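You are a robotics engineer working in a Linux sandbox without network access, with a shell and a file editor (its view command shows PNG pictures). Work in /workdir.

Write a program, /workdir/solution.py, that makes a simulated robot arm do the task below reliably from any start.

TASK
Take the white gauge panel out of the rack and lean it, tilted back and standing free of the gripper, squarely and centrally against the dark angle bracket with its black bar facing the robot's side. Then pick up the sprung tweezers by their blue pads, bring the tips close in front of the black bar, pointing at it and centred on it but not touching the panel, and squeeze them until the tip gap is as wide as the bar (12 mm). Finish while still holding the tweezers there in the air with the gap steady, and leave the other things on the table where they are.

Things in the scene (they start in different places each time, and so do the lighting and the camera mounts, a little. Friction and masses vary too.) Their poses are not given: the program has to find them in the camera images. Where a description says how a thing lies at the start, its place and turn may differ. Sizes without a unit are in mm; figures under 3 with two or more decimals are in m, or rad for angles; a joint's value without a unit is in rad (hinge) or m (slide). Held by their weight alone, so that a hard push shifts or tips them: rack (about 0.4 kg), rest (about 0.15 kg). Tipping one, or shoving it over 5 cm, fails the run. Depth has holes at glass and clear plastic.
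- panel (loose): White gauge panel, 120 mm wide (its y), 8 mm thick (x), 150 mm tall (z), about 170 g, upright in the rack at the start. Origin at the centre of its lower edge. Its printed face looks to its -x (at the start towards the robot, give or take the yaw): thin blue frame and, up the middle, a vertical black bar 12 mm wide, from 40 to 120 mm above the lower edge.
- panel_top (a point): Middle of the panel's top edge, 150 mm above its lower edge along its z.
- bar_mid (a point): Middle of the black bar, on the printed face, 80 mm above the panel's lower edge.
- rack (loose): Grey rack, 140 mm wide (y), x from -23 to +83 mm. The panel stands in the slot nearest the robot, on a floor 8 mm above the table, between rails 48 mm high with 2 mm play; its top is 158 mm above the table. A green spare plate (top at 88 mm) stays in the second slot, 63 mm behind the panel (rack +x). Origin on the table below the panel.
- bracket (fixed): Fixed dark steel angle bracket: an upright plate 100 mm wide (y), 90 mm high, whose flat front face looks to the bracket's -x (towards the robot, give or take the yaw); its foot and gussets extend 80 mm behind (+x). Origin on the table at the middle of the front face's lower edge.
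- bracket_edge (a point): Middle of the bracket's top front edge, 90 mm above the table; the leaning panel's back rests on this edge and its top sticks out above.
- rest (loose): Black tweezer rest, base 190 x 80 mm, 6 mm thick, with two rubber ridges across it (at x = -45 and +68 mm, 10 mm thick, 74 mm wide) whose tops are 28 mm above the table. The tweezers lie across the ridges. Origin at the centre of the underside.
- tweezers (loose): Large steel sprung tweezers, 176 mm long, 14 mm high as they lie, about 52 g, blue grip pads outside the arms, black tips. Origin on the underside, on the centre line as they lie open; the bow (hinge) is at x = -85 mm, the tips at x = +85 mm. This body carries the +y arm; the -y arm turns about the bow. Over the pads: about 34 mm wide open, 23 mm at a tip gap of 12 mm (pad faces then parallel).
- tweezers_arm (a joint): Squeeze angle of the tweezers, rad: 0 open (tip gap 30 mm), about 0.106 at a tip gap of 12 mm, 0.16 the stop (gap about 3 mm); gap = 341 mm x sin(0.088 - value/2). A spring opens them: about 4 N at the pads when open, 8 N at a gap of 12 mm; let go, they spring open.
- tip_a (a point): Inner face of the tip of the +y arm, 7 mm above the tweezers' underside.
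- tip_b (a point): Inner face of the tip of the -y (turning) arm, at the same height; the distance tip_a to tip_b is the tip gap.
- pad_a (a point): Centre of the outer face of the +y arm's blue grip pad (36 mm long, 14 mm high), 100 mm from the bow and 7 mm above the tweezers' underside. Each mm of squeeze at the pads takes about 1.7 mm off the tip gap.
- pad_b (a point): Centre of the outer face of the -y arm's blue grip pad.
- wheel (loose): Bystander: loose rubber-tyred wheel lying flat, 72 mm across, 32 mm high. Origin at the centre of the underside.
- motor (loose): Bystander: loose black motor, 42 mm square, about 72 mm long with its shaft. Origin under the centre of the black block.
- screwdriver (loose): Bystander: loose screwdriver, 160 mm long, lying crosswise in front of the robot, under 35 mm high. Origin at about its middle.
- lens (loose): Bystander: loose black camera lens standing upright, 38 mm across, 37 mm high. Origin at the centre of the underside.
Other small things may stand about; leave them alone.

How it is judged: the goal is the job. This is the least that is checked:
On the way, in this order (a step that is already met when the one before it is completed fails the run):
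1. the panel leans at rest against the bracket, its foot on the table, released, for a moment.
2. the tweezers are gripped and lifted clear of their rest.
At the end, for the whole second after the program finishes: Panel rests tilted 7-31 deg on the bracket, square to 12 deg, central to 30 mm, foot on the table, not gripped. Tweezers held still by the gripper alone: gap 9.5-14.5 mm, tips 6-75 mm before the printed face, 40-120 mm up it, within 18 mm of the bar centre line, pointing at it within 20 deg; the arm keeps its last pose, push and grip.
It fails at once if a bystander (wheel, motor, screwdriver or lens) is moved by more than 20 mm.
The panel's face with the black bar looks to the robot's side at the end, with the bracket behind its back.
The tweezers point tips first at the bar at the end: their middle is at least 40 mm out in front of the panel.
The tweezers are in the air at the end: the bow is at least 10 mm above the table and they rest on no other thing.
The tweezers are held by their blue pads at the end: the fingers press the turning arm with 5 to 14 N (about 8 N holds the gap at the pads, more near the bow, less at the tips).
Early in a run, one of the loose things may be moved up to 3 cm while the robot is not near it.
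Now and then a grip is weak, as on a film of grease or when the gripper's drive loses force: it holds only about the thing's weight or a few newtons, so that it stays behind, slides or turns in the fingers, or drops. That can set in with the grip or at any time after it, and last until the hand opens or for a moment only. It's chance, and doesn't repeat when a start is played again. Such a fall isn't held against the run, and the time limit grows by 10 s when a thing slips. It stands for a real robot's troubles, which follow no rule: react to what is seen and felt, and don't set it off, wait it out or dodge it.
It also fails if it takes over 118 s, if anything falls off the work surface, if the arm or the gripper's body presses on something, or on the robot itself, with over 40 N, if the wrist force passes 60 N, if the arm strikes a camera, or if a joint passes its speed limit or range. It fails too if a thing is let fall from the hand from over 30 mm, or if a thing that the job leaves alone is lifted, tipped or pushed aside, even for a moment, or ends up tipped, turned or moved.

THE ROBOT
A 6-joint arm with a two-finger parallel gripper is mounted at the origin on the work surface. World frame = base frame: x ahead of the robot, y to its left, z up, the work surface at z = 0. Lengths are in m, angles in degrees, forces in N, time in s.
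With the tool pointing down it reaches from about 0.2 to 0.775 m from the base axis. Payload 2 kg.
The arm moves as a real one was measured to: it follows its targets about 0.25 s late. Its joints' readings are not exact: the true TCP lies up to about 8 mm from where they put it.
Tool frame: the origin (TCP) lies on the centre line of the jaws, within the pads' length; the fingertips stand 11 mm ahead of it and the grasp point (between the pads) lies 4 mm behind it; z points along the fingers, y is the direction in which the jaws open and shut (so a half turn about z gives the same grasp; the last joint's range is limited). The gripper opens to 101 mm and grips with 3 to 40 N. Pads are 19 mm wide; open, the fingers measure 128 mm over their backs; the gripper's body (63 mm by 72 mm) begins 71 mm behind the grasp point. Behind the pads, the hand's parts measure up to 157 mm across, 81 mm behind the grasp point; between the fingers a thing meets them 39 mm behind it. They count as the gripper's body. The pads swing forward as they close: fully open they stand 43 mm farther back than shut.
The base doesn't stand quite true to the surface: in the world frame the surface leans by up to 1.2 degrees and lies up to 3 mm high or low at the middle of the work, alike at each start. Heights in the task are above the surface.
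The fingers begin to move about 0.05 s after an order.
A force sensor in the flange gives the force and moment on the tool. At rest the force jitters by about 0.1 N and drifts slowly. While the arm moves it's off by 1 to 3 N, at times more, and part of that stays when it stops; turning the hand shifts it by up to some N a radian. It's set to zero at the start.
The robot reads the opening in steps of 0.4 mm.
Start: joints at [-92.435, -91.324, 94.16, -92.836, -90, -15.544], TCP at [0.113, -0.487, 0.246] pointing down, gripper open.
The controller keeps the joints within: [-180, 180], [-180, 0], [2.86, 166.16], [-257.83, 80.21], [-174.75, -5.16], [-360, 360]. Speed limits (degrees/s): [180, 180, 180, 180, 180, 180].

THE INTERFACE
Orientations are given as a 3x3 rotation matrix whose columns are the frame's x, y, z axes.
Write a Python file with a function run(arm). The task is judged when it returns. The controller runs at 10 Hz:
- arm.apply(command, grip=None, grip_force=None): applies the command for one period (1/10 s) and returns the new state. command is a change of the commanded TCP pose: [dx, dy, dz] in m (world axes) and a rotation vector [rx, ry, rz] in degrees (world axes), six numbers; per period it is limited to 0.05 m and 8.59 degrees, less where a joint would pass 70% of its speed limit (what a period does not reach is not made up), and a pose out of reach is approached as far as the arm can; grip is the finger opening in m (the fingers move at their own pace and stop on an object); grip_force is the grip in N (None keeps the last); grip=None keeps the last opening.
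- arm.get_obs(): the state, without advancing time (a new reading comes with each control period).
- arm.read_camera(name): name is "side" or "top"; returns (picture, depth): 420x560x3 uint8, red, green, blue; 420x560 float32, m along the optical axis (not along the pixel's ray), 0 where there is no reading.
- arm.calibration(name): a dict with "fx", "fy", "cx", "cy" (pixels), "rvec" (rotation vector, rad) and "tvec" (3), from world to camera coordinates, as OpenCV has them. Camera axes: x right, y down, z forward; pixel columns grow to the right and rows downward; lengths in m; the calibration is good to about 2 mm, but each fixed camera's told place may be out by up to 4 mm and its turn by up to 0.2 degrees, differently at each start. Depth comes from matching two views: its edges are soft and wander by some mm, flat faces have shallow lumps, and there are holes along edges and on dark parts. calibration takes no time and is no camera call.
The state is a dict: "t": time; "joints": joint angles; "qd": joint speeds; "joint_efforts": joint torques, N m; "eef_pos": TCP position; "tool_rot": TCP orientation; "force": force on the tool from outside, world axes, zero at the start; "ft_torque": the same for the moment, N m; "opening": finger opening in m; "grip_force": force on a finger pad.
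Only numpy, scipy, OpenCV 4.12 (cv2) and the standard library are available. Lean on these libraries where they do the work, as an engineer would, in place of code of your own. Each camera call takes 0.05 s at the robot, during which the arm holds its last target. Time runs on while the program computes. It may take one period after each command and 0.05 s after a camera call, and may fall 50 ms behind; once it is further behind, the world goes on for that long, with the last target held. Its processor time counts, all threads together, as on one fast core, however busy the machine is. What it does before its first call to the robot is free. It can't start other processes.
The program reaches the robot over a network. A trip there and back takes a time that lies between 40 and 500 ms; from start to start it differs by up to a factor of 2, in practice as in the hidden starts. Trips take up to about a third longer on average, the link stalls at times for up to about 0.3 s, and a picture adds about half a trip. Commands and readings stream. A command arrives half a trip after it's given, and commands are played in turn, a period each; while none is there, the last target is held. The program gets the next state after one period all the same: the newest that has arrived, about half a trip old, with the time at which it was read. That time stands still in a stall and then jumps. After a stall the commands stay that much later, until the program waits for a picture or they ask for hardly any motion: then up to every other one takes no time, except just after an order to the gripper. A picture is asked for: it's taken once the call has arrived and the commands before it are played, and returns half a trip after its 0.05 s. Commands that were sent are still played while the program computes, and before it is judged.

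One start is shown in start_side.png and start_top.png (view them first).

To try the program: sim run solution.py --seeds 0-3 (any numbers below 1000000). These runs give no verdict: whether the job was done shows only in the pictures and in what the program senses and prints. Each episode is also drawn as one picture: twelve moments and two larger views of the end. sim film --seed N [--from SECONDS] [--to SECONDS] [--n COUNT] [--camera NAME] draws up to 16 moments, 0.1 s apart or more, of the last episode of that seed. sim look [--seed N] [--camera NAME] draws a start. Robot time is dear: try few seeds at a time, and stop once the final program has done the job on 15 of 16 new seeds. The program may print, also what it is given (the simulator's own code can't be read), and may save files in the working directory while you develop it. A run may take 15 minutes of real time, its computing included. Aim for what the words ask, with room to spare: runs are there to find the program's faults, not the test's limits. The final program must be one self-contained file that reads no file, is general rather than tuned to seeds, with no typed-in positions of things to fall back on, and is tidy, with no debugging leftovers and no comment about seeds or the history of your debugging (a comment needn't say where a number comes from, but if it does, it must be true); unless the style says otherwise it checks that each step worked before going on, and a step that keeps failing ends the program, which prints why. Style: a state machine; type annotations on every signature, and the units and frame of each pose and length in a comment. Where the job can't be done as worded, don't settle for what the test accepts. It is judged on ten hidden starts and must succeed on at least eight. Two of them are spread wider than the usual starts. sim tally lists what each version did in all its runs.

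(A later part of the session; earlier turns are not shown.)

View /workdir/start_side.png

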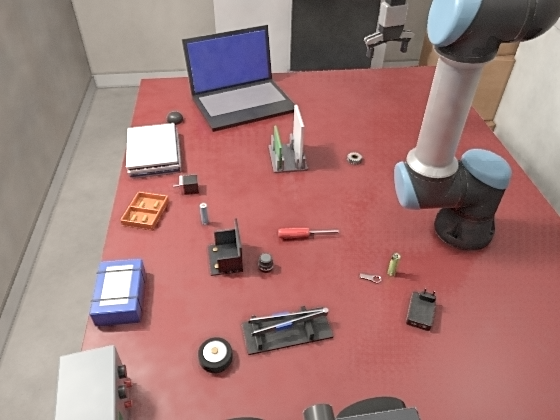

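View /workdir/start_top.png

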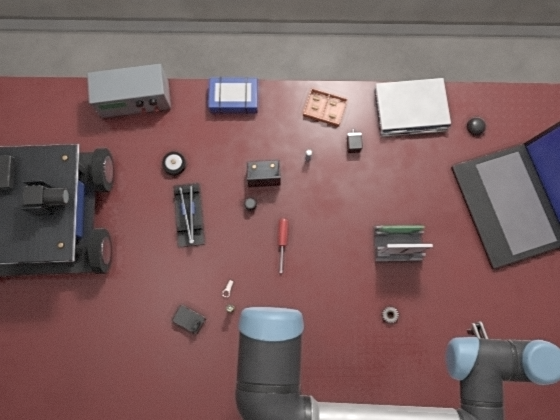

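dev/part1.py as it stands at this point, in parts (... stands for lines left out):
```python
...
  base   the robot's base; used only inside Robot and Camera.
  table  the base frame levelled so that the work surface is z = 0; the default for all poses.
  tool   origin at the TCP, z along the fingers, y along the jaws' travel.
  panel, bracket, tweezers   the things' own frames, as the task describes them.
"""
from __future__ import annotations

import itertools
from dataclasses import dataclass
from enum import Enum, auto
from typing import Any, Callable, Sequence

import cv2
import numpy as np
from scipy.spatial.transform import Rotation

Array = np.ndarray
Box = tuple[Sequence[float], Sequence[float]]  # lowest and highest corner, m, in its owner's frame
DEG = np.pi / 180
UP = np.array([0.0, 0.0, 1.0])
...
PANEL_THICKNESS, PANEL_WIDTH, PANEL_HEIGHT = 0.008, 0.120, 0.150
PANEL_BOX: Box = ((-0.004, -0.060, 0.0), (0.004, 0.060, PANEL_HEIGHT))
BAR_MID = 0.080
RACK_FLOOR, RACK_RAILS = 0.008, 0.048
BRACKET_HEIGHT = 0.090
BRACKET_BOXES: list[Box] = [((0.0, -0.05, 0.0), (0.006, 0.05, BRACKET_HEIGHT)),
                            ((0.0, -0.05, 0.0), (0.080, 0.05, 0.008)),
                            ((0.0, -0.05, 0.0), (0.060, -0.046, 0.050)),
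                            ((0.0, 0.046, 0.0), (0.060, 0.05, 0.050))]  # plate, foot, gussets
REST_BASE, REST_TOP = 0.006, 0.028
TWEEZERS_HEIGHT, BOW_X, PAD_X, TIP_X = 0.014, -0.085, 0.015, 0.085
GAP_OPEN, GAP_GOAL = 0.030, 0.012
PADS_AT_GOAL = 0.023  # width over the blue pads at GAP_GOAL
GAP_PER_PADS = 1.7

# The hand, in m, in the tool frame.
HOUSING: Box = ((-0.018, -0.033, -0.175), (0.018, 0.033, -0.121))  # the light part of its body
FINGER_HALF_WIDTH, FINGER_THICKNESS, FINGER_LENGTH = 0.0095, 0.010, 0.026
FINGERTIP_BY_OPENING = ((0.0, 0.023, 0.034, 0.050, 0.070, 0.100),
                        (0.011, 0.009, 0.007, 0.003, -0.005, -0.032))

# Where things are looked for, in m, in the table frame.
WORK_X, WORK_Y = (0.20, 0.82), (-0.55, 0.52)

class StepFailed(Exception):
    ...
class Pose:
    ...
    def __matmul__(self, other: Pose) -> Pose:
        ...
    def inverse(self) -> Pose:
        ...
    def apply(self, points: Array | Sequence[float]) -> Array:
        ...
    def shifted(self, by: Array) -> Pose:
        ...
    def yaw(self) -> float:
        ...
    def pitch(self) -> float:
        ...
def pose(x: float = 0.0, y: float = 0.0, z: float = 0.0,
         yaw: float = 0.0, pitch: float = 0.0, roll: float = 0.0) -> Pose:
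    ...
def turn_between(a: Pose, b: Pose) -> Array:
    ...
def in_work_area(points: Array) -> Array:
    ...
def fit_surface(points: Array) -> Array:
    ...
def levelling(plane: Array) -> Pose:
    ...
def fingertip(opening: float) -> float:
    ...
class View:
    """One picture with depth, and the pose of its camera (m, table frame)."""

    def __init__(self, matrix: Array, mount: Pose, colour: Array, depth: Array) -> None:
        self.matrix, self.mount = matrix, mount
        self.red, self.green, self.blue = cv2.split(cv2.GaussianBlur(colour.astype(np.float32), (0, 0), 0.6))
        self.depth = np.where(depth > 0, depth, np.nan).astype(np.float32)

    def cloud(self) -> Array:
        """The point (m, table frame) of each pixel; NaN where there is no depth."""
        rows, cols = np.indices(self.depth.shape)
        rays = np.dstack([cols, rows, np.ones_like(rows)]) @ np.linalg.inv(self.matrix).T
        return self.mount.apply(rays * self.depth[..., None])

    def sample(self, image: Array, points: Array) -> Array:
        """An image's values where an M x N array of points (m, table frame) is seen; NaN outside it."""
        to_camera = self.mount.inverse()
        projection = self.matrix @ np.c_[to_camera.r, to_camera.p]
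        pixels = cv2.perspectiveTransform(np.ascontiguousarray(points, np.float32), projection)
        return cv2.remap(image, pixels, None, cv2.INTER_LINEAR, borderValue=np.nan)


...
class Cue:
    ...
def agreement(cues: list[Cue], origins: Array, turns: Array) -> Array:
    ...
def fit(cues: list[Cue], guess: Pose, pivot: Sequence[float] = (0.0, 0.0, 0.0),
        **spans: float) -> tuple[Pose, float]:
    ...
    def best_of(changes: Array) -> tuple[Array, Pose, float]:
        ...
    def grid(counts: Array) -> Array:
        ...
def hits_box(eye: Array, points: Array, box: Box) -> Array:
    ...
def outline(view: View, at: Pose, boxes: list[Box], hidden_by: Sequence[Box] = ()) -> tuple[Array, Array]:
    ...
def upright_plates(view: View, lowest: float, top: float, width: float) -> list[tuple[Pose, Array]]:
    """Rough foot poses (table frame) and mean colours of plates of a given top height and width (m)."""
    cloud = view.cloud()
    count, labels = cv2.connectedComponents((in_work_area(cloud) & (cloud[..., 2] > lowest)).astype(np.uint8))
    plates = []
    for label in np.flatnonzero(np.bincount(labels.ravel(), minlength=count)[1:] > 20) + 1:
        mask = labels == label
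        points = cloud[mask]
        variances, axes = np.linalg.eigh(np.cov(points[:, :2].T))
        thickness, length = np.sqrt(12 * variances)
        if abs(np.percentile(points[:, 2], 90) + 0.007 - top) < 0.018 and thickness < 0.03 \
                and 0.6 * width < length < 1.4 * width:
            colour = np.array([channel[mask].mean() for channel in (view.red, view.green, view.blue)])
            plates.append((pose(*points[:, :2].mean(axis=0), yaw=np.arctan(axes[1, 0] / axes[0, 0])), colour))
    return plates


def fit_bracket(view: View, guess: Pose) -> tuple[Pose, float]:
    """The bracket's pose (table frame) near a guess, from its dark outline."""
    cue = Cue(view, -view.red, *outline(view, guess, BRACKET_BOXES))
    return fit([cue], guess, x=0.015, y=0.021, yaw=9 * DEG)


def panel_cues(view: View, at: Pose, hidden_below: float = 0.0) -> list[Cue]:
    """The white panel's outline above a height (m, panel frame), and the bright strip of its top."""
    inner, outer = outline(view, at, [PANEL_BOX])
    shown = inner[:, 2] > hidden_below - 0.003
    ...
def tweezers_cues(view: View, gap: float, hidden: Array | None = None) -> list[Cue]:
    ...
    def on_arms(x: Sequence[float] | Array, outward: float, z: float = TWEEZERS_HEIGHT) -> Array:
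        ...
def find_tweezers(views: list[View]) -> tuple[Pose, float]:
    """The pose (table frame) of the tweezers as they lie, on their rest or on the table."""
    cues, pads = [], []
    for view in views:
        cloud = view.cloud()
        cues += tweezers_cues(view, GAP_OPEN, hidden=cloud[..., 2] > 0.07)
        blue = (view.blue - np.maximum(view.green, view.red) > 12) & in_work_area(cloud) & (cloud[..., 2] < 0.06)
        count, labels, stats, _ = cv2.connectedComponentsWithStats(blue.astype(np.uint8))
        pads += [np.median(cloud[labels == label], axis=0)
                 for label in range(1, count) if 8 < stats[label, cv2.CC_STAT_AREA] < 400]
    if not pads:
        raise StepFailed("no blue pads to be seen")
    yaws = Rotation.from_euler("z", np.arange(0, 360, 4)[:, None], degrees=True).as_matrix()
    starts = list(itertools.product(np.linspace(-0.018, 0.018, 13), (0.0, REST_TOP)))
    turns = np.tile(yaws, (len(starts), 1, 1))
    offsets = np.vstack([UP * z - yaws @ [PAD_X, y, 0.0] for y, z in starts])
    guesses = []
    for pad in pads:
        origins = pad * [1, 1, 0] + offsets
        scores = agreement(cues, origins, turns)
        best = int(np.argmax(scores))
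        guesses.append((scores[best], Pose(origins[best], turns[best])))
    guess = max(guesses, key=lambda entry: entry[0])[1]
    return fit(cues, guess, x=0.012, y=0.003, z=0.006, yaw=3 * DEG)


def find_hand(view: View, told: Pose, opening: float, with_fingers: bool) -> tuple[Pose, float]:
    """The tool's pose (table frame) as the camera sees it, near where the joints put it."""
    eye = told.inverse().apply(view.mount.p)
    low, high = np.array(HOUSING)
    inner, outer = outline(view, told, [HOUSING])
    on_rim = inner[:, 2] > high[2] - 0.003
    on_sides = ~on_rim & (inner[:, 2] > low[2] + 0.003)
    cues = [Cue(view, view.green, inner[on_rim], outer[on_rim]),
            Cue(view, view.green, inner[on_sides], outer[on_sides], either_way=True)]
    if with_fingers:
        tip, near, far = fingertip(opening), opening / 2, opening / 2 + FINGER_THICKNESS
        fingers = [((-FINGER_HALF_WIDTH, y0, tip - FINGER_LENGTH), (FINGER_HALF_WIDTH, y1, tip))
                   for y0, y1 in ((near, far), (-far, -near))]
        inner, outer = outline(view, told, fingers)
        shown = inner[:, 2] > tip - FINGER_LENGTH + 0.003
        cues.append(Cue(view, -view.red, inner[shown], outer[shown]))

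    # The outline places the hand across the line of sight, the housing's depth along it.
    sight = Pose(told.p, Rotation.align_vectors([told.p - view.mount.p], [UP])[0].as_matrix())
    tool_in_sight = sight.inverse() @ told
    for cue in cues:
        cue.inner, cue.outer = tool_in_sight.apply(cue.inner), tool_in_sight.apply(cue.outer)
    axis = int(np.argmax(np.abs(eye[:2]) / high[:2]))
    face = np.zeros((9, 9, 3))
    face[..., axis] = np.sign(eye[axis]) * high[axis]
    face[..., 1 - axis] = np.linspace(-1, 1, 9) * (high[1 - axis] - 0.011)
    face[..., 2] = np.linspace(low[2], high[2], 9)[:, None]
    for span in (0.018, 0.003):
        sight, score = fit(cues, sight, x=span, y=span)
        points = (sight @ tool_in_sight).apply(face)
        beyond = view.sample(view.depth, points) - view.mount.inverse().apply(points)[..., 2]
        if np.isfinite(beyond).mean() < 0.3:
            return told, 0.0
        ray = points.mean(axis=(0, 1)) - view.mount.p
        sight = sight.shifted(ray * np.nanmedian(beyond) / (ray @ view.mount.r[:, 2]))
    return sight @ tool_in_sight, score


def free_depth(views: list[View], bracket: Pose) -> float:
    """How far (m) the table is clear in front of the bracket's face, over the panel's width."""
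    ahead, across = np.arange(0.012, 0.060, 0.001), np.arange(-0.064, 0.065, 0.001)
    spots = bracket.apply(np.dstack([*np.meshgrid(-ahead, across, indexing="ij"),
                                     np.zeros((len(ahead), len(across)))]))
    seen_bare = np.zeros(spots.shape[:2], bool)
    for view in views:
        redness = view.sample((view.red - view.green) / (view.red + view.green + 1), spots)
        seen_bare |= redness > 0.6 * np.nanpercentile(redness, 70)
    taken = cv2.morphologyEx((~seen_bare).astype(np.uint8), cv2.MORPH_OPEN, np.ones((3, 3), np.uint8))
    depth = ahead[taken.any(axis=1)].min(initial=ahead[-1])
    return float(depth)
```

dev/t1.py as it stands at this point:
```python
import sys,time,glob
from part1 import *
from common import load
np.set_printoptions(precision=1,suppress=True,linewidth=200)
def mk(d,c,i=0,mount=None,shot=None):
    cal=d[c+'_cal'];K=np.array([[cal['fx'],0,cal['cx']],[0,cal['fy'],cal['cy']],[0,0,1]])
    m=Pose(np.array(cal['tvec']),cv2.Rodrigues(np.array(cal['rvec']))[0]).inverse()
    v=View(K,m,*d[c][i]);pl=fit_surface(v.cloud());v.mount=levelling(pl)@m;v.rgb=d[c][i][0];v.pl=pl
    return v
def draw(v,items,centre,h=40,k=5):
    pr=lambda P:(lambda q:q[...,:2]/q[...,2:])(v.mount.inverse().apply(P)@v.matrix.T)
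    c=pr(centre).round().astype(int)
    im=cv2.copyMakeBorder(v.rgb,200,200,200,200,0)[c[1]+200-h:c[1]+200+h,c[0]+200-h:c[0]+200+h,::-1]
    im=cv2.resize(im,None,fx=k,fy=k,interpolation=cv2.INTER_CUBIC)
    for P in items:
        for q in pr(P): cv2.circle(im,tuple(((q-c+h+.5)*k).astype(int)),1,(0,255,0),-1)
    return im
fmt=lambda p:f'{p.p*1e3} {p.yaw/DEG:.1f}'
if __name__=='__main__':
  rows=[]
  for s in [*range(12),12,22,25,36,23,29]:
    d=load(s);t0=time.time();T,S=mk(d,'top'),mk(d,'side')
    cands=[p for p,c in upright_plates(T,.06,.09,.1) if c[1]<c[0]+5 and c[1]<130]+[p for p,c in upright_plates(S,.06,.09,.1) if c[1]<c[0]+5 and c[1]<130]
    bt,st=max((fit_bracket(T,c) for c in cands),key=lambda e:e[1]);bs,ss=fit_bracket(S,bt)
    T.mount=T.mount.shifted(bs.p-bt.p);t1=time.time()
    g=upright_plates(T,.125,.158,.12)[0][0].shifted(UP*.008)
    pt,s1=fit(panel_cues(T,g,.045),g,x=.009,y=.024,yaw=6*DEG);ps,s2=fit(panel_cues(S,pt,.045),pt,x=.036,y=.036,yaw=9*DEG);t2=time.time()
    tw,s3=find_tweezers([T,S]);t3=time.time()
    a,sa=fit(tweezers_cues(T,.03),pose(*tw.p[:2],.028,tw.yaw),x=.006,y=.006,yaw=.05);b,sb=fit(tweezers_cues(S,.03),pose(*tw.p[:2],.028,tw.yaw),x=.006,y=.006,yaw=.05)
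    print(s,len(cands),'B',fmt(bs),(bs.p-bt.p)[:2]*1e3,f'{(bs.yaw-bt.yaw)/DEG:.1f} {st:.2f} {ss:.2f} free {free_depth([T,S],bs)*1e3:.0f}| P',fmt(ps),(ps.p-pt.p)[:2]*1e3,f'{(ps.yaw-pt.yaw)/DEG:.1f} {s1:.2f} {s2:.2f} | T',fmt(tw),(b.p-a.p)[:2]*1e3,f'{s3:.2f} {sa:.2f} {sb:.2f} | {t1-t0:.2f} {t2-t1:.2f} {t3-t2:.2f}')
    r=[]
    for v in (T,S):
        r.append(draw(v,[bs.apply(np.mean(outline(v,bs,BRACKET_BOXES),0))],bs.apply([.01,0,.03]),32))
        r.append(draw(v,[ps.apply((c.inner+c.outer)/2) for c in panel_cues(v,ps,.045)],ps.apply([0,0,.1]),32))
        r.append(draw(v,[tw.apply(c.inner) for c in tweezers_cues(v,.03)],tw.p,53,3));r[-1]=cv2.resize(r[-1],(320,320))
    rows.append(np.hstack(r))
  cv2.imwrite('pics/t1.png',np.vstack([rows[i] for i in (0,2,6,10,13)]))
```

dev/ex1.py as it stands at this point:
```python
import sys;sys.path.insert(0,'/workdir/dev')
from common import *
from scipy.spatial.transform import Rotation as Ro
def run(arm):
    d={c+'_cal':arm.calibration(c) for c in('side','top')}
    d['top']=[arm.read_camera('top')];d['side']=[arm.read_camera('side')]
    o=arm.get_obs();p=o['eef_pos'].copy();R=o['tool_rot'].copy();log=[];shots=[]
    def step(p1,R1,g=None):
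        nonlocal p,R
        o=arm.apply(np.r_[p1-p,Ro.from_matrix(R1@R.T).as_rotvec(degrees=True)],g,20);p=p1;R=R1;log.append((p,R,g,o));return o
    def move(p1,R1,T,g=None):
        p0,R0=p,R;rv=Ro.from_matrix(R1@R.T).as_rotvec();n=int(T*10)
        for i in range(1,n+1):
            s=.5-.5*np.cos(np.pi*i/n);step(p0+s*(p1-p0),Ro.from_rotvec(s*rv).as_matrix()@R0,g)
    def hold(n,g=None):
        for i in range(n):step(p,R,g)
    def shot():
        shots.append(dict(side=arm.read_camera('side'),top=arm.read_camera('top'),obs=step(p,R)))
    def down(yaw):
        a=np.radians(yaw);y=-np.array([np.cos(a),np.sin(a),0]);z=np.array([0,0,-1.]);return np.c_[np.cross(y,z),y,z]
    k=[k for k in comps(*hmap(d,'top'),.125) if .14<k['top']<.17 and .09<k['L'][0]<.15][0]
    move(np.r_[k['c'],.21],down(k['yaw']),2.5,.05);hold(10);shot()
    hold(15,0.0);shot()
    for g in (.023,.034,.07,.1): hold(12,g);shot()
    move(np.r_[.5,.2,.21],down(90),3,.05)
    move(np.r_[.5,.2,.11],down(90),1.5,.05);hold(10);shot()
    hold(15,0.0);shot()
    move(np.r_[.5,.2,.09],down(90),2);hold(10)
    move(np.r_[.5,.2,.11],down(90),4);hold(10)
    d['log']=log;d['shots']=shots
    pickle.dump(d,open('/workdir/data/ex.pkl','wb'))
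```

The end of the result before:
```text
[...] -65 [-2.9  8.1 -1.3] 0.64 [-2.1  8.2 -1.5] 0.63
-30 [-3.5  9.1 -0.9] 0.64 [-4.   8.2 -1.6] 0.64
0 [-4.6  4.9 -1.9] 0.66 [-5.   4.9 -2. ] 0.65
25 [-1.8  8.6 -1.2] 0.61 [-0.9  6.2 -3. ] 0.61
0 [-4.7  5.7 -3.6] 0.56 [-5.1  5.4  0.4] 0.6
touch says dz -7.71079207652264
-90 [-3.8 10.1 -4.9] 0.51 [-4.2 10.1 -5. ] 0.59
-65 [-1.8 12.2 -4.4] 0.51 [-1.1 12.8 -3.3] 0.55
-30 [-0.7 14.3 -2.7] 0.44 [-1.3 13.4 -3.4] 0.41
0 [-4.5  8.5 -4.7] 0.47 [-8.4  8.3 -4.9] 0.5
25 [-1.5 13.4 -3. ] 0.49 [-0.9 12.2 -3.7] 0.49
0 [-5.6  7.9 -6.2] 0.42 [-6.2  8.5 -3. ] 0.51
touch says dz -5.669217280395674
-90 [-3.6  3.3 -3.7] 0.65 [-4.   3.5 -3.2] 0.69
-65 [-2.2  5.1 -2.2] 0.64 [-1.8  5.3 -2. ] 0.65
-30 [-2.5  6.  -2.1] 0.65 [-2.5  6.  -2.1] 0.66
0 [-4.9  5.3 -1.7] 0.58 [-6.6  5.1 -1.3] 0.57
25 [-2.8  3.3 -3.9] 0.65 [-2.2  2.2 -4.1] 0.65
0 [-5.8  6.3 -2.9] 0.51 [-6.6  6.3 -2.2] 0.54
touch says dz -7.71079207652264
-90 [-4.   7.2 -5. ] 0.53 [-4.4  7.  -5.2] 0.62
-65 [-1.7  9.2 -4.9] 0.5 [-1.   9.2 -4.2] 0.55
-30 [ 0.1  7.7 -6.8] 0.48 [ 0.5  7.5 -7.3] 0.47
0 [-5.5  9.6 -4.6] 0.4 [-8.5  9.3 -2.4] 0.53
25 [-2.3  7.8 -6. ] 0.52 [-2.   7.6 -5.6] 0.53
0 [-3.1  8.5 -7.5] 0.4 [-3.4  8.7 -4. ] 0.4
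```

```bash
cd /workdir; python3 - <<'E'
s=open('dev/part1.py').read()
s=s.replace("HOUSING: Box = ((-0.018, -0.033, -0.175), (0.018, 0.033, -0.121))","HOUSING: Box = ((-0.017, -0.035, -0.163), (0.017, 0.035, -0.128))")
s=s.replace("FINGER_HALF_WIDTH, FINGER_THICKNESS, FINGER_LENGTH = 0.0095, 0.010, 0.026","FINGER_HALF_WIDTH, FINGER_THICKNESS, FINGER_LENGTH = 0.0095, 0.011, 0.026\nFINGER_ROUNDING = 0.002  # by how much a fingertip's outline falls short of its end")
s=s.replace("tip, near, far = fingertip(opening), opening / 2,","tip, near, far = fingertip(opening) - FINGER_ROUNDING, opening / 2,")
s=s.replace('''def fit_bracket(view: View, guess: Pose) -> tuple[Pose, float]:
    """The bracket's pose (table frame) near a guess, from its dark outline."""
    cue = Cue(view, -view.red, *outline(view, guess, BRACKET_BOXES))
    return fit([cue], guess, x=0.015, y=0.021, yaw=9 * DEG)
''','''def bracket_cues(view: View, at: Pose) -> list[Cue]:
    """The bracket's outline, darker and less red than the table."""
    inner, outer = outline(view, at, BRACKET_BOXES)
    return [Cue(view, -view.red, inner, outer), Cue(view, view.green - view.red, inner, outer, weight=0.5)]


def fit_bracket(view: View, guess: Pose) -> tuple[Pose, float]:
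    """The bracket's pose (table frame) near a rough guess, and its agreement."""
    guess, _ = fit(bracket_cues(view, guess), guess, x=0.018, y=0.024, yaw=9 * DEG)
    return fit(bracket_cues(view, guess), guess, x=0.003, y=0.003, yaw=3 * DEG)
''')
s=s.replace('''        seen_bare |= redness > 0.6 * np.nanpercentile(redness, 70)
''','''        raised = view.sample(view.height, spots) > 0.018
        seen_bare |= (redness > max(0.05, 0.6 * np.nanpercentile(redness, 70))) & ~raised
''')
s=s.replace('''    depth = ahead[taken.any(axis=1)].min(initial=ahead[-1])
    return float(depth)
''','''    return float(ahead[taken.any(axis=1)].min(initial=ahead[-1]))


def tallest_ahead(views: list[View], bracket: Pose) -> float:
    """Height (m) of what stands where the hand and tweezers will be in front of the bracket."""
    points = bracket.inverse().apply(np.vstack([view.cloud.reshape(-1, 3) for view in views]))
    x, y, z = points.T
    heights = z[(-0.28 < x) & (x < -0.06) & (np.abs(y) < 0.06) & (0.05 < z) & (z < 0.11)]
    return float(np.percentile(heights, 90)) + 0.008 if len(heights) > 20 else 0.05
''')
s=s.replace('''    def cloud(self) -> Array:''','''    @cached_property
    def cloud(self) -> Array:''').replace("view.cloud()","view.cloud").replace("from typing import","from functools import cached_property\nfrom typing import")
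s=s.replace('''    def sample(self''','''    @property
    def height(self) -> Array:
        """Each pixel's height (m) above the table."""
        return self.cloud[..., 2].astype(np.float32)

    def sample(self''')
open('dev/part1.py','w').write(s)
s=open('dev/t1.py').read()
s=s.replace("v=View(K,m,*d[c][i]);pl=fit_surface(v.cloud());v.mount=levelling(pl)@m;","pl=fit_surface(View(K,m,*d[c][i]).cloud);v=View(K,levelling(pl)@m,*d[c][i]);")
open('dev/t1.py','w').write(s)
E
cat > dev/part2.py <<'E'


# ---------------------------------------------------------------- hardware

class Camera:
    """A fixed camera. Its mount is in the base frame until level() puts it into the table frame."""

    def __init__(self, arm: Any, name: str) -> None:
        self.arm, self.name = arm, name
        told = arm.calibration(name)
        self.matrix = np.array([[told["fx"], 0, told["cx"]], [0, told["fy"], told["cy"]], [0, 0, 1.0]])
        self.mount = Pose(np.array(told["tvec"], float), Rotation.from_rotvec(told["rvec"]).as_matrix()).inverse()
        self.picture: tuple[Array, ...] = ()

    def look(self) -> View:
        self.picture = self.arm.read_camera(self.name)
        return self.last_view()

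    def last_view(self) -> View:
        return View(self.matrix, self.mount, *self.picture)

    def level(self) -> Array:
        """Puts the table as this camera sees it at z = 0, and returns that plane (m, base frame)."""
        plane = fit_surface(self.look().cloud)
        self.mount = levelling(plane) @ self.mount
        return plane


class Robot:
    """Moves the TCP between poses of the table frame and works the gripper."""
    PERIOD = 0.1
    BUMP_FORCE = 20.0

    def __init__(self, arm: Any) -> None:
        self.arm = arm
        self.state = arm.get_obs()
        self.command = Pose(np.array(self.state["eef_pos"]), np.array(self.state["tool_rot"]))  # base frame
        self.base = pose()  # the base frame in the table frame, with the arm's local error taken out
        self.jaws: tuple[float | None, float | None] = (None, None)  # opening (m) and force (N) to be sent

    @property
    def target(self) -> Pose:
        """The commanded tool pose (table frame)."""
        return self.base @ self.command

    @property
    def tool(self) -> Pose:
        """The tool pose as last read (table frame)."""
        return self.base @ Pose(np.array(self.state["eef_pos"]), np.array(self.state["tool_rot"]))

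    @property
    def force(self) -> Array:
        """Outside force on the tool (N, table axes)."""
        return self.base.r @ self.state["force"]

    @property
    def opening(self) -> float:
        return float(self.state["opening"])

    @property
    def grip_force(self) -> float:
        return float(self.state["grip_force"])

    def step(self, goal: Pose | None = None) -> None:
        """Commands a tool pose (table frame), or holds the last, for one period."""
        command = self.command if goal is None else self.base.inverse() @ goal
        change = np.r_[command.p - self.command.p, turn_between(self.command, command) / DEG]
        self.state = self.arm.apply(change, *self.jaws)
        self.command, self.jaws = command, (None, None)

    def wait(self, duration: float) -> None:
        for _ in range(round(duration / self.PERIOD)):
            self.step()

    def set_jaws(self, opening: float, force: float) -> None:
        """Sends an opening (m) and a grip force (N) with the next command."""
        self.jaws = (opening, force)

    def work_jaws(self, opening: float, force: float) -> None:
        """Orders an opening (m) at a force (N) and waits until the fingers have stopped."""
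        self.set_jaws(opening, force)
        start, readings = self.opening, {}
        for count in range(25):
            self.step()
            readings[self.state["t"]] = self.opening
            last = list(readings.values())[-3:]
            begun = abs(self.opening - start) > 0.001 or count > 10
            if begun and len(last) == 3 and np.ptp(last) < 0.0005:
                return

    def glide(self, goal: Pose, speed: float, watch: Callable[[], None] | None = None) -> None:
        """Commands a straight move to a tool pose (table frame) at a mean speed (m/s)."""
        start, calm = self.target, self.force
        shift, turn = goal.p - start.p, turn_between(start, goal)
        distance = np.linalg.norm(shift)
        duration = max(distance / speed, np.linalg.norm(turn) / (45 * DEG), 2.5 * np.sqrt(distance), 0.2)
        for phase in np.linspace(0, np.pi, int(np.ceil(duration / self.PERIOD)) + 1)[1:]:
            share, before = (1 - np.cos(phase)) / 2, self.tool
            self.step(Pose(start.p + share * shift, Rotation.from_rotvec(share * turn).as_matrix() @ start.r))
            if np.linalg.norm(self.force - calm) > self.BUMP_FORCE:
                self.step(before)
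                self.wait(1.0)
                raise StepFailed("the hand bumped into something")
            if watch:
                watch()

    def settle(self) -> bool:
        """Waits for the arm to arrive; False if it doesn't."""
        for _ in range(20):
            if np.linalg.norm(self.tool.p - self.target.p) < 0.0008 \
                    and np.linalg.norm(turn_between(self.tool, self.target)) < 0.4 * DEG:
                return True
            self.step()
        return False

    def move(self, goal: Pose, speed: float, watch: Callable[[], None] | None = None) -> None:
        """Moves to a tool pose (table frame) at a mean speed (m/s) and makes sure of arriving."""
        for _ in range(2):
            self.glide(goal, speed, watch)
            if self.settle():
                return
            self.command = self.base.inverse() @ self.tool  # the controller dropped part of the motion
        if np.linalg.norm(self.tool.p - goal.p) > 0.005:
            raise StepFailed("the arm can't reach its goal")


# ---------------------------------------------------------------- the job

# Heights above the table (m).
TRAVEL_HEIGHT = 0.215  # TCP, with the hand empty or holding the tweezers
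CARRY_HEIGHT = 0.135  # the panel's foot, clearing rack and bracket even if it slides in the fingers
INSPECT_HEIGHT = 0.065  # the panel's foot, over its place

# Mean speeds (m/s).
FAST, CARRY, SLOW, CREEP = 0.28, 0.18, 0.07, 0.006

PANEL_GRIP_DEPTH = 0.036  # fingertips below the panel's top edge (m)
PANEL_GRIP, PANEL_LIGHT_GRIP, TWEEZERS_GRIP = 30.0, 8.0, 20.0  # N
LEAN, LEAST_LEAN = 16 * DEG, 10 * DEG
EDGE_GAP = 0.003  # between the held panel's back and the bracket's edge (m)
CARRY_PADS = 0.027  # jaw opening that carries the tweezers (m)
STAND_OFF, TIP_DISTANCE = 0.055, 0.022  # tips before the printed face, at first and at the end (m)
MAX_FAILURES = 4


class State(Enum):
    SURVEY = auto()
    FIND_PANEL = auto()
    GRIP_PANEL = auto()
    LIFT_PANEL = auto()
    LEAN_PANEL = auto()
    CHECK_LEAN = auto()
    FIND_TWEEZERS = auto()
    GRIP_TWEEZERS = auto()
    CARRY_TWEEZERS = auto()
    AIM_AND_SQUEEZE = auto()
    PUT_TWEEZERS_BACK = auto()
    DONE = auto()


def levelled(tool: Pose, height: float) -> Pose:
    """The tool pose pointing straight down at a height (m) above the same place (table frame)."""
    return pose(*tool.p[:2], height, yaw=tool.yaw, roll=np.pi)


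class Job:
    """The state machine. Each state's method returns the next state or raises StepFailed."""

    def __init__(self, arm: Any) -> None:
        self.robot = Robot(arm)
        self.side, self.top = Camera(arm, "side"), Camera(arm, "top")
        self.home = self.bracket = self.panel = self.tweezers = pose()  # table frame; set as they are seen
        self.pick = pose()  # the tool's pose when it last closed on a thing (table frame)
        self.held = pose()  # the held thing's pose (tool frame)
        self.room = 0.0  # clear table in front of the bracket (m)
        self.obstacle = 0.0  # height of what stands under the tweezers' last pose (m)
        # Each state's method, and the state that follows if it fails.
        self.states: dict[State, tuple[Callable[[], State], State]] = {
            State.SURVEY: (self.survey, State.SURVEY),
            State.FIND_PANEL: (self.find_panel, State.FIND_PANEL),
            State.GRIP_PANEL: (self.grip_panel, State.FIND_PANEL),
            State.LIFT_PANEL: (self.lift_panel, State.GRIP_PANEL),
            State.LEAN_PANEL: (self.lean_panel, State.FIND_PANEL),
            State.CHECK_LEAN: (self.check_lean, State.GRIP_PANEL),
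            State.FIND_TWEEZERS: (self.find_tweezers, State.FIND_TWEEZERS),
            State.GRIP_TWEEZERS: (self.grip_tweezers, State.FIND_TWEEZERS),
            State.CARRY_TWEEZERS: (self.carry_tweezers, State.PUT_TWEEZERS_BACK),
            State.AIM_AND_SQUEEZE: (self.aim_and_squeeze, State.PUT_TWEEZERS_BACK),
            State.PUT_TWEEZERS_BACK: (self.put_tweezers_back, State.PUT_TWEEZERS_BACK),
        }

    def run(self) -> None:
        state, failures = State.SURVEY, Counter()
        while state is not State.DONE:
            action, on_failure = self.states[state]
            try:
                state = action()
            except StepFailed as reason:
                failures[state] += 1
                self.say(f"{state.name} failed: {reason}")
                if failures[state] >= MAX_FAILURES:
                    self.say(f"giving up, as {state.name} keeps failing")
                    return
                state = on_failure
        self.say("done")

    # ------------------------------------------------------------ helpers

    def say(self, text: str) -> None:
        print(f"[{self.robot.state['t']:5.1f} s] {text}")

    def look_at_hand(self, with_fingers: bool) -> View:
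        """Takes a side picture and corrects the arm's pose to where the hand is seen in it."""
        view = self.side.look()
        self.robot.step()
        told = self.robot.tool
        seen, score = find_hand(view, told, self.robot.opening, with_fingers)
        DBG('hand', view, seen, score, d=seen.p - told.p)
        if score > 0.3:
            self.robot.base = self.robot.base.shifted(seen.p - told.p)
        return view

    def grasp_on(self, thing: Pose, grasp: Pose) -> Pose:
        """A tool pose given in a thing's frame, or its half turn if that is nearer (table frame)."""
        choices = (thing @ grasp, thing @ grasp @ pose(yaw=np.pi))
        return min(choices, key=lambda choice: np.linalg.norm(turn_between(self.robot.target, choice)))

    def tool_for(self, thing: Pose) -> Pose:
        """The tool pose that puts the held thing at a pose (both in the table frame)."""
        return thing @ self.held.inverse()

    def rise(self) -> None:
        """Brings the hand up to travel height, pointing down."""
        target = self.robot.target
        if target.p[2] < TRAVEL_HEIGHT - 0.01:
            self.robot.glide(levelled(target, TRAVEL_HEIGHT), CARRY)

    def clear_the_view(self) -> None:
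        """Takes the arm back to where it started, out of the cameras' way."""
        self.rise()
        self.robot.move(Pose(self.home.p, self.robot.target.r), FAST)

    # ------------------------------------------------------------ the panel

    def survey(self) -> State:
        """Levels cameras and robot to the table, finds the bracket, and matches the cameras on it."""
        self.side, self.top = Camera(self.robot.arm, "side"), Camera(self.robot.arm, "top")
        self.robot.base = levelling((self.side.level() + self.top.level()) / 2)
        self.home = self.robot.target
        side, top = self.side.last_view(), self.top.last_view()
        guesses = [plate for view in (top, side)
                   for plate, (red, green, _) in upright_plates(view, 0.06, BRACKET_HEIGHT, 0.1) if green < red + 8]
        if not guesses:
            raise StepFailed("no bracket to be seen")
        from_top, top_score = max((fit_bracket(top, guess) for guess in guesses), key=lambda entry: entry[1])
        from_side, side_score = fit_bracket(side, from_top)
        if min(top_score, side_score) < 0.2:
            raise StepFailed("the bracket's outline doesn't fit")
        self.top.mount = self.top.mount.shifted(from_side.p - from_top.p)
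        self.bracket = pose(*from_side.p, yaw=(from_side.yaw + from_top.yaw) / 2)
        self.room = free_depth([side, self.top.last_view()], self.bracket)
        DBG('bracket', side, self.bracket, side_score, top=top_score, room=self.room)
        return State.FIND_PANEL

    def find_panel(self) -> State:
        """Finds the panel wherever it stands, in the rack or against something."""
        if self.pictures_stale:
            self.robot.set_jaws(0.1, PANEL_GRIP)
            self.robot.wait(0.5)
            self.clear_the_view()
            self.side.look()
            self.top.look()
        self.pictures_stale = True
        views = self.side.last_view(), self.top.last_view()
        fits = []
        for plate, _ in upright_plates(views[1], 0.115, PANEL_HEIGHT, PANEL_WIDTH):
            in_front = np.linalg.norm(plate.p - self.bracket.p) < 0.06
            top_edge = plate.shifted(UP * (PANEL_HEIGHT * np.cos(LEAN) if in_front else PANEL_HEIGHT + RACK_FLOOR))
            guess = top_edge @ pose(pitch=LEAN * in_front) @ pose(z=-PANEL_HEIGHT)
            for span in (0.018, 0.003):
                cues = [cue for view in views for cue in panel_cues(view, guess, RACK_RAILS)]
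                guess, score = fit(cues, guess, (0, 0, PANEL_HEIGHT), x=span / 2, y=span, yaw=6 * DEG,
                                   pitch=9 * DEG * in_front)
            fits.append((guess, score))
        self.panel, score = max(fits, key=lambda entry: entry[1], default=(self.panel, 0.0))
        DBG('panel', views[0], self.panel, score)
        if score < 0.3:
            raise StepFailed("no standing panel to be seen; lying flat, it is wider than the jaws open")
        return State.GRIP_PANEL

    def grip_panel(self) -> State:
        """Grips the middle of the panel's top edge, after a last look from just above it."""
        robot = self.robot
        grasp = pose(z=PANEL_HEIGHT - PANEL_GRIP_DEPTH + fingertip(PANEL_THICKNESS), yaw=np.pi / 2, roll=np.pi)
        robot.set_jaws(0.045, PANEL_GRIP)
        self.rise()
        robot.move(levelled(self.grasp_on(self.panel, grasp), TRAVEL_HEIGHT), FAST)
        view = self.look_at_hand(with_fingers=True)
        cues = panel_cues(view, self.panel, RACK_RAILS)
        stayed = fit(cues, self.panel, x=0.003, yaw=3 * DEG)
        moved = fit(cues, self.panel, x=0.036, y=0.036, yaw=12 * DEG)
        self.panel, score = moved if moved[1] > 1.25 * stayed[1] else stayed
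        DBG('panel', view, self.panel, score, stayed=stayed[1], moved=moved[1])
        if score < 0.25:
            raise StepFailed("the panel isn't where it was")
        goal = self.grasp_on(self.panel, grasp)
        robot.glide(goal @ pose(z=-PANEL_GRIP_DEPTH - 0.015), CARRY)
        robot.move(goal, SLOW)
        robot.work_jaws(0.0, PANEL_GRIP)
        DBG('gripped', o=robot.opening, f=robot.grip_force, F=robot.force)
        if abs(robot.opening - PANEL_THICKNESS) > 0.004:
            raise StepFailed(f"the jaws shut to {robot.opening * 1000:.1f} mm, not on the panel")
        self.pick = robot.target
        self.held = goal.inverse() @ self.panel
        return State.LIFT_PANEL

    def check_panel_held(self) -> None:
        if self.robot.opening < PANEL_THICKNESS / 2:
            raise StepFailed("the panel slipped out of the fingers")

    def measure_held_panel(self, view: View, hidden_below: float) -> float:
        """Updates how the panel sits in the hand; returns how far (m) it has slid down since last seen."""
        expected = self.robot.tool @ self.held
        grip_point = (0.0, 0.0, PANEL_HEIGHT - PANEL_GRIP_DEPTH / 2)
        seen, score = fit(panel_cues(view, expected, hidden_below), expected @ pose(z=-0.015), grip_point,
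                          x=0.003, z=0.021, roll=12 * DEG)
        DBG('panel', view, seen, score, d=expected.inverse().apply(seen.p), rot=turn_between(expected, seen) / 1e3 / DEG)
        if score < 0.25:
            return 0.0
        self.held = self.robot.tool.inverse() @ seen
        return -float(expected.inverse().apply(seen.apply(grip_point))[2] - grip_point[2])

    def lift_panel(self) -> State:
        """Lifts the panel a little, while the rails still guide it, and sees that it came along."""
        robot = self.robot
        robot.move(self.pick @ pose(z=-0.025), SLOW)
        side, top = self.side.look(), self.top.look()
        robot.step()
        self.room = min(self.room, free_depth([side, top], self.bracket))
        slid = self.measure_held_panel(side, RACK_RAILS)
        DBG('lifted', o=robot.opening, f=robot.grip_force, F=robot.force, room=self.room)
        if slid > 0.008 or robot.opening < PANEL_THICKNESS / 2 or robot.grip_force < PANEL_GRIP / 3:
            robot.set_jaws(0.0, PANEL_LIGHT_GRIP)
            robot.move(self.pick @ pose(z=-min(max(slid, 0.0), 0.025)), SLOW)
            robot.work_jaws(0.045, PANEL_GRIP)
            raise StepFailed(f"the grip is weak: the panel slid {slid * 1000:.0f} mm")
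        return State.LEAN_PANEL

    def lean_panel(self) -> State:
        """Carries the panel to the bracket, sets its foot down and lets it go against the edge."""
        robot = self.robot
        foot = float(np.clip(self.room - PANEL_THICKNESS - 0.006,  # its back edge before the bracket (m)
                             BRACKET_HEIGHT * np.tan(LEAST_LEAN), BRACKET_HEIGHT * np.tan(LEAN)))
        tilt = np.arctan((foot - EDGE_GAP) / BRACKET_HEIGHT)

        def placed(height: float, pitch: float) -> Pose:
            """The tool pose (table frame) for the panel's foot at a height (m) over its place."""
            return self.tool_for(self.bracket @ pose(-foot, 0, height, pitch=pitch) @ pose(-PANEL_THICKNESS / 2))

        lift = CARRY_HEIGHT - (robot.target @ self.held).p[2]
        robot.glide(robot.target.shifted(UP * lift), CARRY, self.check_panel_held)
        robot.glide(placed(CARRY_HEIGHT, 0.0), CARRY, self.check_panel_held)
        robot.move(placed(INSPECT_HEIGHT, tilt), CARRY, self.check_panel_held)
        self.measure_held_panel(self.look_at_hand(with_fingers=False), 0.0)
        self.check_panel_held()

        # The table is rigid and the arm slow to stop, so the grip is eased: the panel gives way in it.
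        above = placed(0.0, tilt) @ pose(z=-0.005)
        robot.move(above, SLOW, self.check_panel_held)
        robot.set_jaws(0.0, PANEL_LIGHT_GRIP)
        robot.wait(0.3)
        calm = robot.force
        for depth in np.arange(0.0, 0.013, CREEP * robot.PERIOD):
            robot.step(above @ pose(z=depth))
            DBG('creep', d=depth, z=(robot.tool @ self.held).p[2], F=(robot.force - calm) / 1e3, f=robot.grip_force / 1e3)
            if (robot.force - calm) @ UP > 2.5:
                break
        self.panel = self.bracket @ pose(-foot, pitch=np.arctan(foot / BRACKET_HEIGHT)) @ pose(-PANEL_THICKNESS / 2)
        robot.work_jaws(0.1, PANEL_GRIP)
        robot.move(levelled(robot.target, TRAVEL_HEIGHT), CARRY)
        return State.CHECK_LEAN

    def check_lean(self) -> State:
        """Sees that the panel stands tilted, square and central against the bracket."""
        view = self.side.look()
        DBG('expect', view, self.panel, 0)
        for span in (0.015, 0.003):
            self.panel, score = fit(panel_cues(view, self.panel), self.panel, (0.0, 0.0, BRACKET_HEIGHT),
                                    x=0.003, y=span, yaw=6 * DEG, pitch=6 * DEG)
        DBG('panel', view, self.panel, score)
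        if score < 0.25:
            self.say("the panel isn't standing at the bracket")
            return State.FIND_PANEL
        lean = self.bracket.inverse() @ self.panel
        summary = f"tilt {lean.pitch / DEG:.1f} deg, skew {lean.yaw / DEG:.1f} deg, {lean.p[1] * 1000:.0f} mm off centre"
        if not (7.5 * DEG < lean.pitch < 27 * DEG and abs(lean.yaw) < 8 * DEG and abs(lean.p[1]) < 0.02):
            raise StepFailed(f"the panel leans badly: {summary}")
        self.say(f"panel leans: {summary}")
        self.obstacle = tallest_ahead([view], self.bracket)
        return State.FIND_TWEEZERS

    # ------------------------------------------------------------ the tweezers

    def find_tweezers(self) -> State:
        """Finds the tweezers, moving the arm out of the way if it hides them."""
        self.rise()
        self.robot.settle()
        views = [self.side.look(), self.top.look()]
        found, score = find_tweezers(views)
        DBG('tweezers', views[0], found, score, obstacle=self.obstacle)
        if score < 0.3:
            self.clear_the_view()
            raise StepFailed("no tweezers to be seen")
        support = min((0.0, REST_TOP), key=lambda height: abs(height - found.p[2]))
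        self.tweezers = pose(*found.p[:2], support, yaw=found.yaw)
        for view in views:
            seen, score = fit(tweezers_cues(view, GAP_OPEN), self.tweezers, x=0.006, y=0.006, yaw=3 * DEG)
            if score > 0.45:
                self.tweezers = seen
                break
        return State.GRIP_TWEEZERS

    def grip_tweezers(self) -> State:
        """Grips the blue pads from above, squeezing only part of the way."""
        robot = self.robot
        tips_below = min(0.007, self.tweezers.p[2] - 0.004)  # fingertips under the tweezers' underside (m)
        grasp = pose(PAD_X, 0.0, fingertip(CARRY_PADS) - tips_below, roll=np.pi)
        robot.set_jaws(0.056, TWEEZERS_GRIP)
        goal = self.grasp_on(self.tweezers, grasp)
        robot.glide(levelled(goal, TRAVEL_HEIGHT), FAST)
        robot.move(goal.shifted(UP * 0.055), CARRY)
        view = self.look_at_hand(with_fingers=True)
        cues = tweezers_cues(view, GAP_OPEN)
        seen, score = fit(cues, self.tweezers, x=0.036, y=0.036, yaw=9 * DEG)
        DBG('tweezers', view, seen, score, d=seen.p - self.tweezers.p)
        if score > 0.45:
            self.tweezers = seen
        goal = self.grasp_on(self.tweezers, grasp)
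        robot.glide(goal.shifted(UP * 0.035), CARRY)
        robot.move(goal, SLOW / 2)
        robot.work_jaws(CARRY_PADS, TWEEZERS_GRIP)
        DBG('gripped', o=robot.opening, f=robot.grip_force, F=robot.force)
        self.pick = robot.target
        self.held = goal.inverse() @ self.tweezers
        if robot.grip_force < 3.0 or robot.opening > CARRY_PADS + 0.003:
            felt = f"{robot.grip_force:.1f} N at {robot.opening * 1000:.1f} mm"
            robot.work_jaws(0.056, TWEEZERS_GRIP)
            raise StepFailed(f"the fingers feel {felt}, not the squeezed pads")
        return State.CARRY_TWEEZERS

    def check_tweezers_held(self) -> None:
        if self.robot.grip_force < 1.0 or self.robot.opening > CARRY_PADS + 0.004:
            raise StepFailed(f"the grip gave way: {self.robot.grip_force:.1f} N at {self.robot.opening * 1000:.1f} mm")

    def aimed(self, distance: float) -> Pose:
        """The tweezers' pose (table frame) square to the bar, with the tips a distance (m) before it."""
        def at(up_the_bar: float, before: float) -> Pose:
            return self.panel @ pose(-PANEL_THICKNESS / 2 - before - TIP_X, 0.0, up_the_bar - TWEEZERS_HEIGHT / 2)

        lowest = self.tool_for(at(BAR_MID, TIP_DISTANCE)).p[2] - fingertip(PADS_AT_GOAL) - 0.003
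        return at(BAR_MID + float(np.clip(self.obstacle + 0.012 - lowest, 0.0, 0.025)), distance)

    def measure_held_tweezers(self) -> None:
        """Updates how the tweezers sit in the hand, and sees that they are still held by their pads."""
        robot = self.robot
        view = self.look_at_hand(with_fingers=False)
        self.check_tweezers_held()
        gap = GAP_GOAL + GAP_PER_PADS * (robot.opening - PADS_AT_GOAL)
        as_gripped = robot.tool @ self.pick.inverse() @ self.tweezers
        pad = (PAD_X, 0.0, TWEEZERS_HEIGHT / 2)
        seen, score = fit(tweezers_cues(view, gap), as_gripped, pad, x=0.015, z=0.009, pitch=30 * DEG)
        slip = as_gripped.inverse() @ seen
        slid = np.abs(slip.apply(pad) - pad)
        DBG('held', view, seen, score, gap=gap, d=slip.apply(pad) - pad, pitch=slip.pitch / DEG / 1e3, f=robot.grip_force / 1e3)
        if score < 0.15:
            raise StepFailed("the tweezers aren't to be seen in the hand")
        if abs(slip.pitch) > 12 * DEG or slid[0] > 0.012 or slid[2] > 0.009:
            raise StepFailed(f"the tweezers turned {slip.pitch / DEG:.0f} deg and slid {slid.max() * 1000:.0f} mm")
        self.held = robot.tool.inverse() @ seen

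    def carry_tweezers(self) -> State:
        """Lifts the tweezers over everything and brings them down a little way before the bar."""
        robot, watch = self.robot, self.check_tweezers_held
        goal = self.tool_for(self.aimed(STAND_OFF))
        robot.glide(levelled(robot.target, TRAVEL_HEIGHT - 0.03), CARRY, watch)
        robot.glide(levelled(goal, TRAVEL_HEIGHT - 0.03), CARRY, watch)
        robot.move(goal, CARRY, watch)
        self.measure_held_tweezers()
        return State.AIM_AND_SQUEEZE

    def aim_and_squeeze(self) -> State:
        """Brings the tips up to the bar, squeezes to the bar's width, and sees that all holds still."""
        robot = self.robot
        order = PADS_AT_GOAL
        for _ in range(4):
            robot.move(self.tool_for(self.aimed(TIP_DISTANCE)), SLOW, self.check_tweezers_held)
            robot.work_jaws(order, TWEEZERS_GRIP)
            self.measure_held_tweezers()
            feel = []
            for _ in range(5):
                robot.step()
                feel.append((robot.opening, robot.grip_force))
            openings, forces = np.transpose(feel)
            error = self.aimed(TIP_DISTANCE).inverse() @ robot.tool @ self.held
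            tip = (TIP_X, 0.0, TWEEZERS_HEIGHT / 2)
            miss = np.linalg.norm(error.apply(tip) - tip)
            summary = (f"pads {openings[-1] * 1000:.1f} mm apart at {forces.mean():.1f} N, "
                       f"tips {miss * 1000:.1f} mm and {abs(error.pitch) / DEG:.1f} deg off their aim")
            squeezed = np.abs(openings - PADS_AT_GOAL).max() < 0.0006 and 5.5 < forces.mean() < 13.0
            if squeezed and miss < 0.006 and abs(error.pitch) < 5 * DEG:
                self.say(f"tweezers in place: {summary}")
                return State.DONE
            order -= float(np.clip(openings[-1] - PADS_AT_GOAL, -0.001, 0.001))
        raise StepFailed(f"the tweezers won't hold still: {summary}")

    def put_tweezers_back(self) -> State:
        """Lays the tweezers down where they were picked up, for a fresh grip."""
        robot = self.robot
        robot.wait(0.3)
        if robot.grip_force > 0.3 or robot.opening > CARRY_PADS + 0.002:
            if np.linalg.norm((robot.target.p - self.pick.p)[:2]) > 0.01:
                robot.glide(robot.target.shifted(-0.03 * self.bracket.r[:, 0]), SLOW)
                robot.glide(levelled(robot.target, TRAVEL_HEIGHT - 0.03), CARRY)
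                robot.glide(levelled(self.pick, TRAVEL_HEIGHT - 0.03), CARRY)
            robot.glide(self.pick.shifted(UP * 0.03), CARRY)
            robot.move(self.pick.shifted(UP * 0.003), SLOW / 2)
        robot.work_jaws(0.056, TWEEZERS_GRIP)
        return State.FIND_TWEEZERS


def run(arm: Any) -> None:
    Job(arm).run()
E
sed -i 's/^import itertools/import itertools\nfrom collections import Counter/' dev/part1.py
sed -i 's/^        self.room = 0.0 .*/&\n        self.pictures_stale = False/' dev/part2.py
cat dev/part1.py dev/part2.py > dev/sol.py
cat > dev/wrap.py <<'E'
import sys,time,pickle,os;sys.path.insert(0,'/workdir/dev')
import numpy as np, sol
np.set_printoptions(precision=1,suppress=True,linewidth=200)
class A:
    def __init__(s,a): s.a=a;s.log=[];s.pics=[];s.t=0
    def apply(s,c,g=None,f=None):
        o=s.a.apply(c,g,f);s.log.append((c,g,f,o));s.t=o['t'];return o
    def get_obs(s): return s.a.get_obs()
    def calibration(s,n): return s.a.calibration(n)
    def read_camera(s,n):
        r=s.a.read_camera(n);s.pics.append((n,s.t,r));return r
def run(arm):
    a=A(arm);ev=[]
    def DBG(name,view=None,pose=None,score=None,**k):
        ev.append((name,a.t,view and (view.matrix,view.mount.p,view.mount.r,max(i for i,p in enumerate(a.pics) if p[0]=='side')),pose and (pose.p,pose.r),score,k))
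        if name=='creep' and k['F'][2]<.0025: return
        print(f'  {a.t:5.1f} {name}',*( [pose.p*1e3,f'yaw {pose.yaw/sol.DEG:.1f} pitch {pose.pitch/sol.DEG:.1f} sc {score:.2f}'] if pose else []),*[f"{x}={np.round(np.asarray(v)*(1 if x in('top','stayed','moved') or (x in 'fF' and name in('gripped','lifted')) else 1e3),2)}" for x,v in k.items()])
    sol.DBG=DBG
    key=abs(hash(tuple(arm.calibration('top')['tvec'])))%100000
    print('key',key)
    try: sol.run(a)
    finally: pickle.dump(dict(log=a.log,pics=a.pics,ev=ev,cal={c:arm.calibration(c) for c in('side','top')}),open(f'/workdir/data/r{key}.pkl','wb'))
E
sim run dev/wrap.py --seeds 0-1
```

```text
seed 0: ran (52.25 s, 0.17 s of it while the program computed)
  peaks (forces smoothed over 0.04 s; joint_speed as a share of its limit): {'wrist_N': 3.59, 'joint_speed': 0.4}
  printed:
    key 37787
        0.0 bracket [538.9  37.2   0. ] yaw -11.4 pitch 0.0 sc 0.47 top=0.4 room=59.0
        0.0 panel [ 377.  -330.3    8. ] yaw -20.0 pitch -0.0 sc 0.74
        5.0 hand [ 376.1 -327.5  208.8] yaw -110.0 pitch 0.0 sc 0.72 d=[-0.9  2.8 -6.2]
        5.0 panel [ 377.  -330.3    8. ] yaw -19.6 pitch -0.0 sc 0.74 stayed=0.74 moved=0.74
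        8.7 gripped o=7.3 f=28.41 F=[ 2.2 -0.7  2.2]
       11.8 panel [ 378.  -335.2   19.4] yaw -19.6 pitch 0.0 sc 0.64 d=[  2.6  -4.3 -13.4] rot=[-1.8  0.6  0. ]
       11.8 lifted o=7.3 f=27.68 F=[ 2.2 -1.2 -1.9] room=59.0
    [ 14.3 s] LIFT_PANEL failed: the grip is weak: the panel slid 13 mm
       17.1 hand [ 376.9 -331.   214.7] yaw -109.6 pitch 0.0 sc 0.72 d=[-0.1 -0.7 -0.3]
       17.1 panel [ 376.3 -330.1    8. ] yaw -19.2 pitch -0.0 sc 0.74 stayed=0.74 moved=0.74
       20.5 gripped o=7.3 f=27.89 F=[ 2.5 -1.1  2.5]
       23.9 panel [ 373.5 -347.2   19.7] yaw -19.2 pitch 0.0 sc 0.65 d=[  3.  -17.2 -13.1] rot=[-7.1  2.5  0. ]
       23.9 lifted o=7.3 f=27.29 F=[ 2.5 -1.1 -2.5] room=59.0
    [ 26.4 s] LIFT_PANEL failed: the grip is weak: the panel slid 14 mm
       29.3 hand [ 376.4 -329.9  214.7] yaw -109.2 pitch 0.0 sc 0.72 d=[ 0.1  0.2 -0.3]
       29.3 panel [ 377.  -330.3    8. ] yaw -19.6 pitch -0.0 sc 0.74 stayed=0.74 moved=0.74
       32.8 gripped o=7.3 f=27.53 F=[ 2.3 -1.6  2.6]
       36.2 panel [ 378.3 -334.3   19. ] yaw -19.6 pitch 0.0 sc 0.63 d=[  2.6  -3.5 -13.8] rot=[-1.4  0.5  0. ]
       36.2 lifted o=7.3 f=27.0 F=[ 2.5 -1.3 -2. ] room=59.0
    [ 38.6 s] LIFT_PANEL failed: the grip is weak: the panel slid 14 mm
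       41.4 hand [ 377.1 -329.8  215.3] yaw -109.6 pitch -0.0 sc 0.72 d=[0.1 0.6 0.3]
       41.4 panel [ 375.3 -329.7    8. ] yaw -19.2 pitch -0.0 sc 0.74 stayed=0.74 moved=0.74
       44.8 gripped o=7.3 f=28.2 F=[ 3.7 -2.4  1.2]
       47.9 panel [ 371.2 -351.9   19. ] yaw -19.2 pitch -0.0 sc 0.68 d=[  3.4 -22.4 -13.8] rot=[-9.2  3.2 -0. ]
       47.9 lifted o=7.3 f=27.87 F=[ 3.  -1.8 -2.9] room=59.0
    [ 50.4 s] LIFT_PANEL failed: the grip is weak: the panel slid 16 mm
    [ 50.4 s] giving up, as LIFT_PANEL keeps failing
seed 1: ran (44.51 s, 0.22 s of it while the program computed)
  peaks (forces smoothed over 0.04 s; joint_speed as a share of its limit): {'wrist_N': 11.51, 'joint_speed': 0.3}
  printed:
    key 28876
        0.0 bracket [ 650.4 -165.     0. ] yaw 1.9 pitch -0.0 sc 0.50 top=0.41 room=59.0
        0.0 panel [ 486.9 -125.5    8. ] yaw 17.3 pitch -0.0 sc 0.70
        4.6 hand [ 485.3 -120.1  208.2] yaw -72.7 pitch -0.0 sc 0.62 d=[-1.5  5.4 -6.8]
        4.6 panel [ 485.8 -125.9    8. ] yaw 17.3 pitch -0.0 sc 0.60 stayed=0.6 moved=0.64
        7.5 gripped o=7.3 f=27.76 F=[0.6 1.2 3. ]
       10.0 panel [ 484.8 -130.6   27.3] yaw 17.3 pitch 0.0 sc 0.58 d=[-2.2 -4.3 -5.5] rot=[-1.8 -0.6  0. ]
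       10.0 lifted o=7.3 f=27.06 F=[ 0.1  0.6 -2.3] room=59.0
       14.2 hand [ 654.1 -165.7  190.3] yaw -88.5 pitch 1.8 sc 0.67 d=[-0.7 -1.  -0.9]
       14.2 panel [ 623.4 -172.8   56.5] yaw 1.9 pitch 14.2 sc 0.53 d=[ 5.2 -6.  -7.4] rot=[-2.5 -0.1  0.7]
       21.4 expect [ 620.7 -166.     1.1] yaw 1.9 pitch 16.0 sc 0.00
       21.4 panel [ 618.7 -153.7    1.6] yaw 1.5 pitch 15.6 sc 0.74
    [ 21.4 s] panel leans: tilt 15.6 deg, skew -0.4 deg, 12 mm off centre
       21.4 tweezers [466.1 356.8  29.5] yaw -0.4 pitch -0.0 sc 0.68 obstacle=88.59
       27.4 hand [480.2 354.   88.8] yaw -0.4 pitch 0.0 sc 0.36 d=[-2.1 -1.6  4.5]
       27.4 tweezers [468.4 356.   28. ] yaw -0.4 pitch -0.0 sc 0.65 d=[1.1 0.4 0. ]
       30.5 gripped o=27.65 f=9.45 F=[ 0.7  5.1 10.4]
       36.5 hand [ 520.2 -153.1  117.8] yaw 1.6 pitch 15.6 sc 0.66 d=[ 2.   3.1 -3.1]
       36.5 held [ 503.4 -153.6  121.6] yaw 1.6 pitch 15.6 sc 0.29 gap=19.25 d=[-2.2  0.   0.4] pitch=-0.0 f=5.96
       38.9 hand [ 551.9 -155.4  112.8] yaw 1.6 pitch 15.6 sc 0.68 d=[-0.4 -0.1  0.8]
       38.9 held [ 534.8 -155.8  123.3] yaw 1.6 pitch 11.5 sc 0.17 gap=12.72 d=[-4.9  0.   7.9] pitch=-4.13 f=7.55
       42.4 hand [ 553.9 -155.2  111.7] yaw 1.5 pitch 19.8 sc 0.68 d=[-0.   0.1  0. ]
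       42.4 held [ 539.3 -155.6  123.4] yaw 1.5 pitch 17.5 sc 0.16 gap=12.07 d=[-3.   0.   7.9] pitch=-2.25 f=7.78
    [ 42.9 s] tweezers in place: pads 23.0 mm apart at 7.8 N, tips 2.6 mm and 1.9 deg off their aim
    [ 42.9 s] done
seed 0 drawn, picture: /workdir/pics/film_25_0.png
seed 1 drawn, picture: /workdir/pics/film_25_1.png
2 run
```

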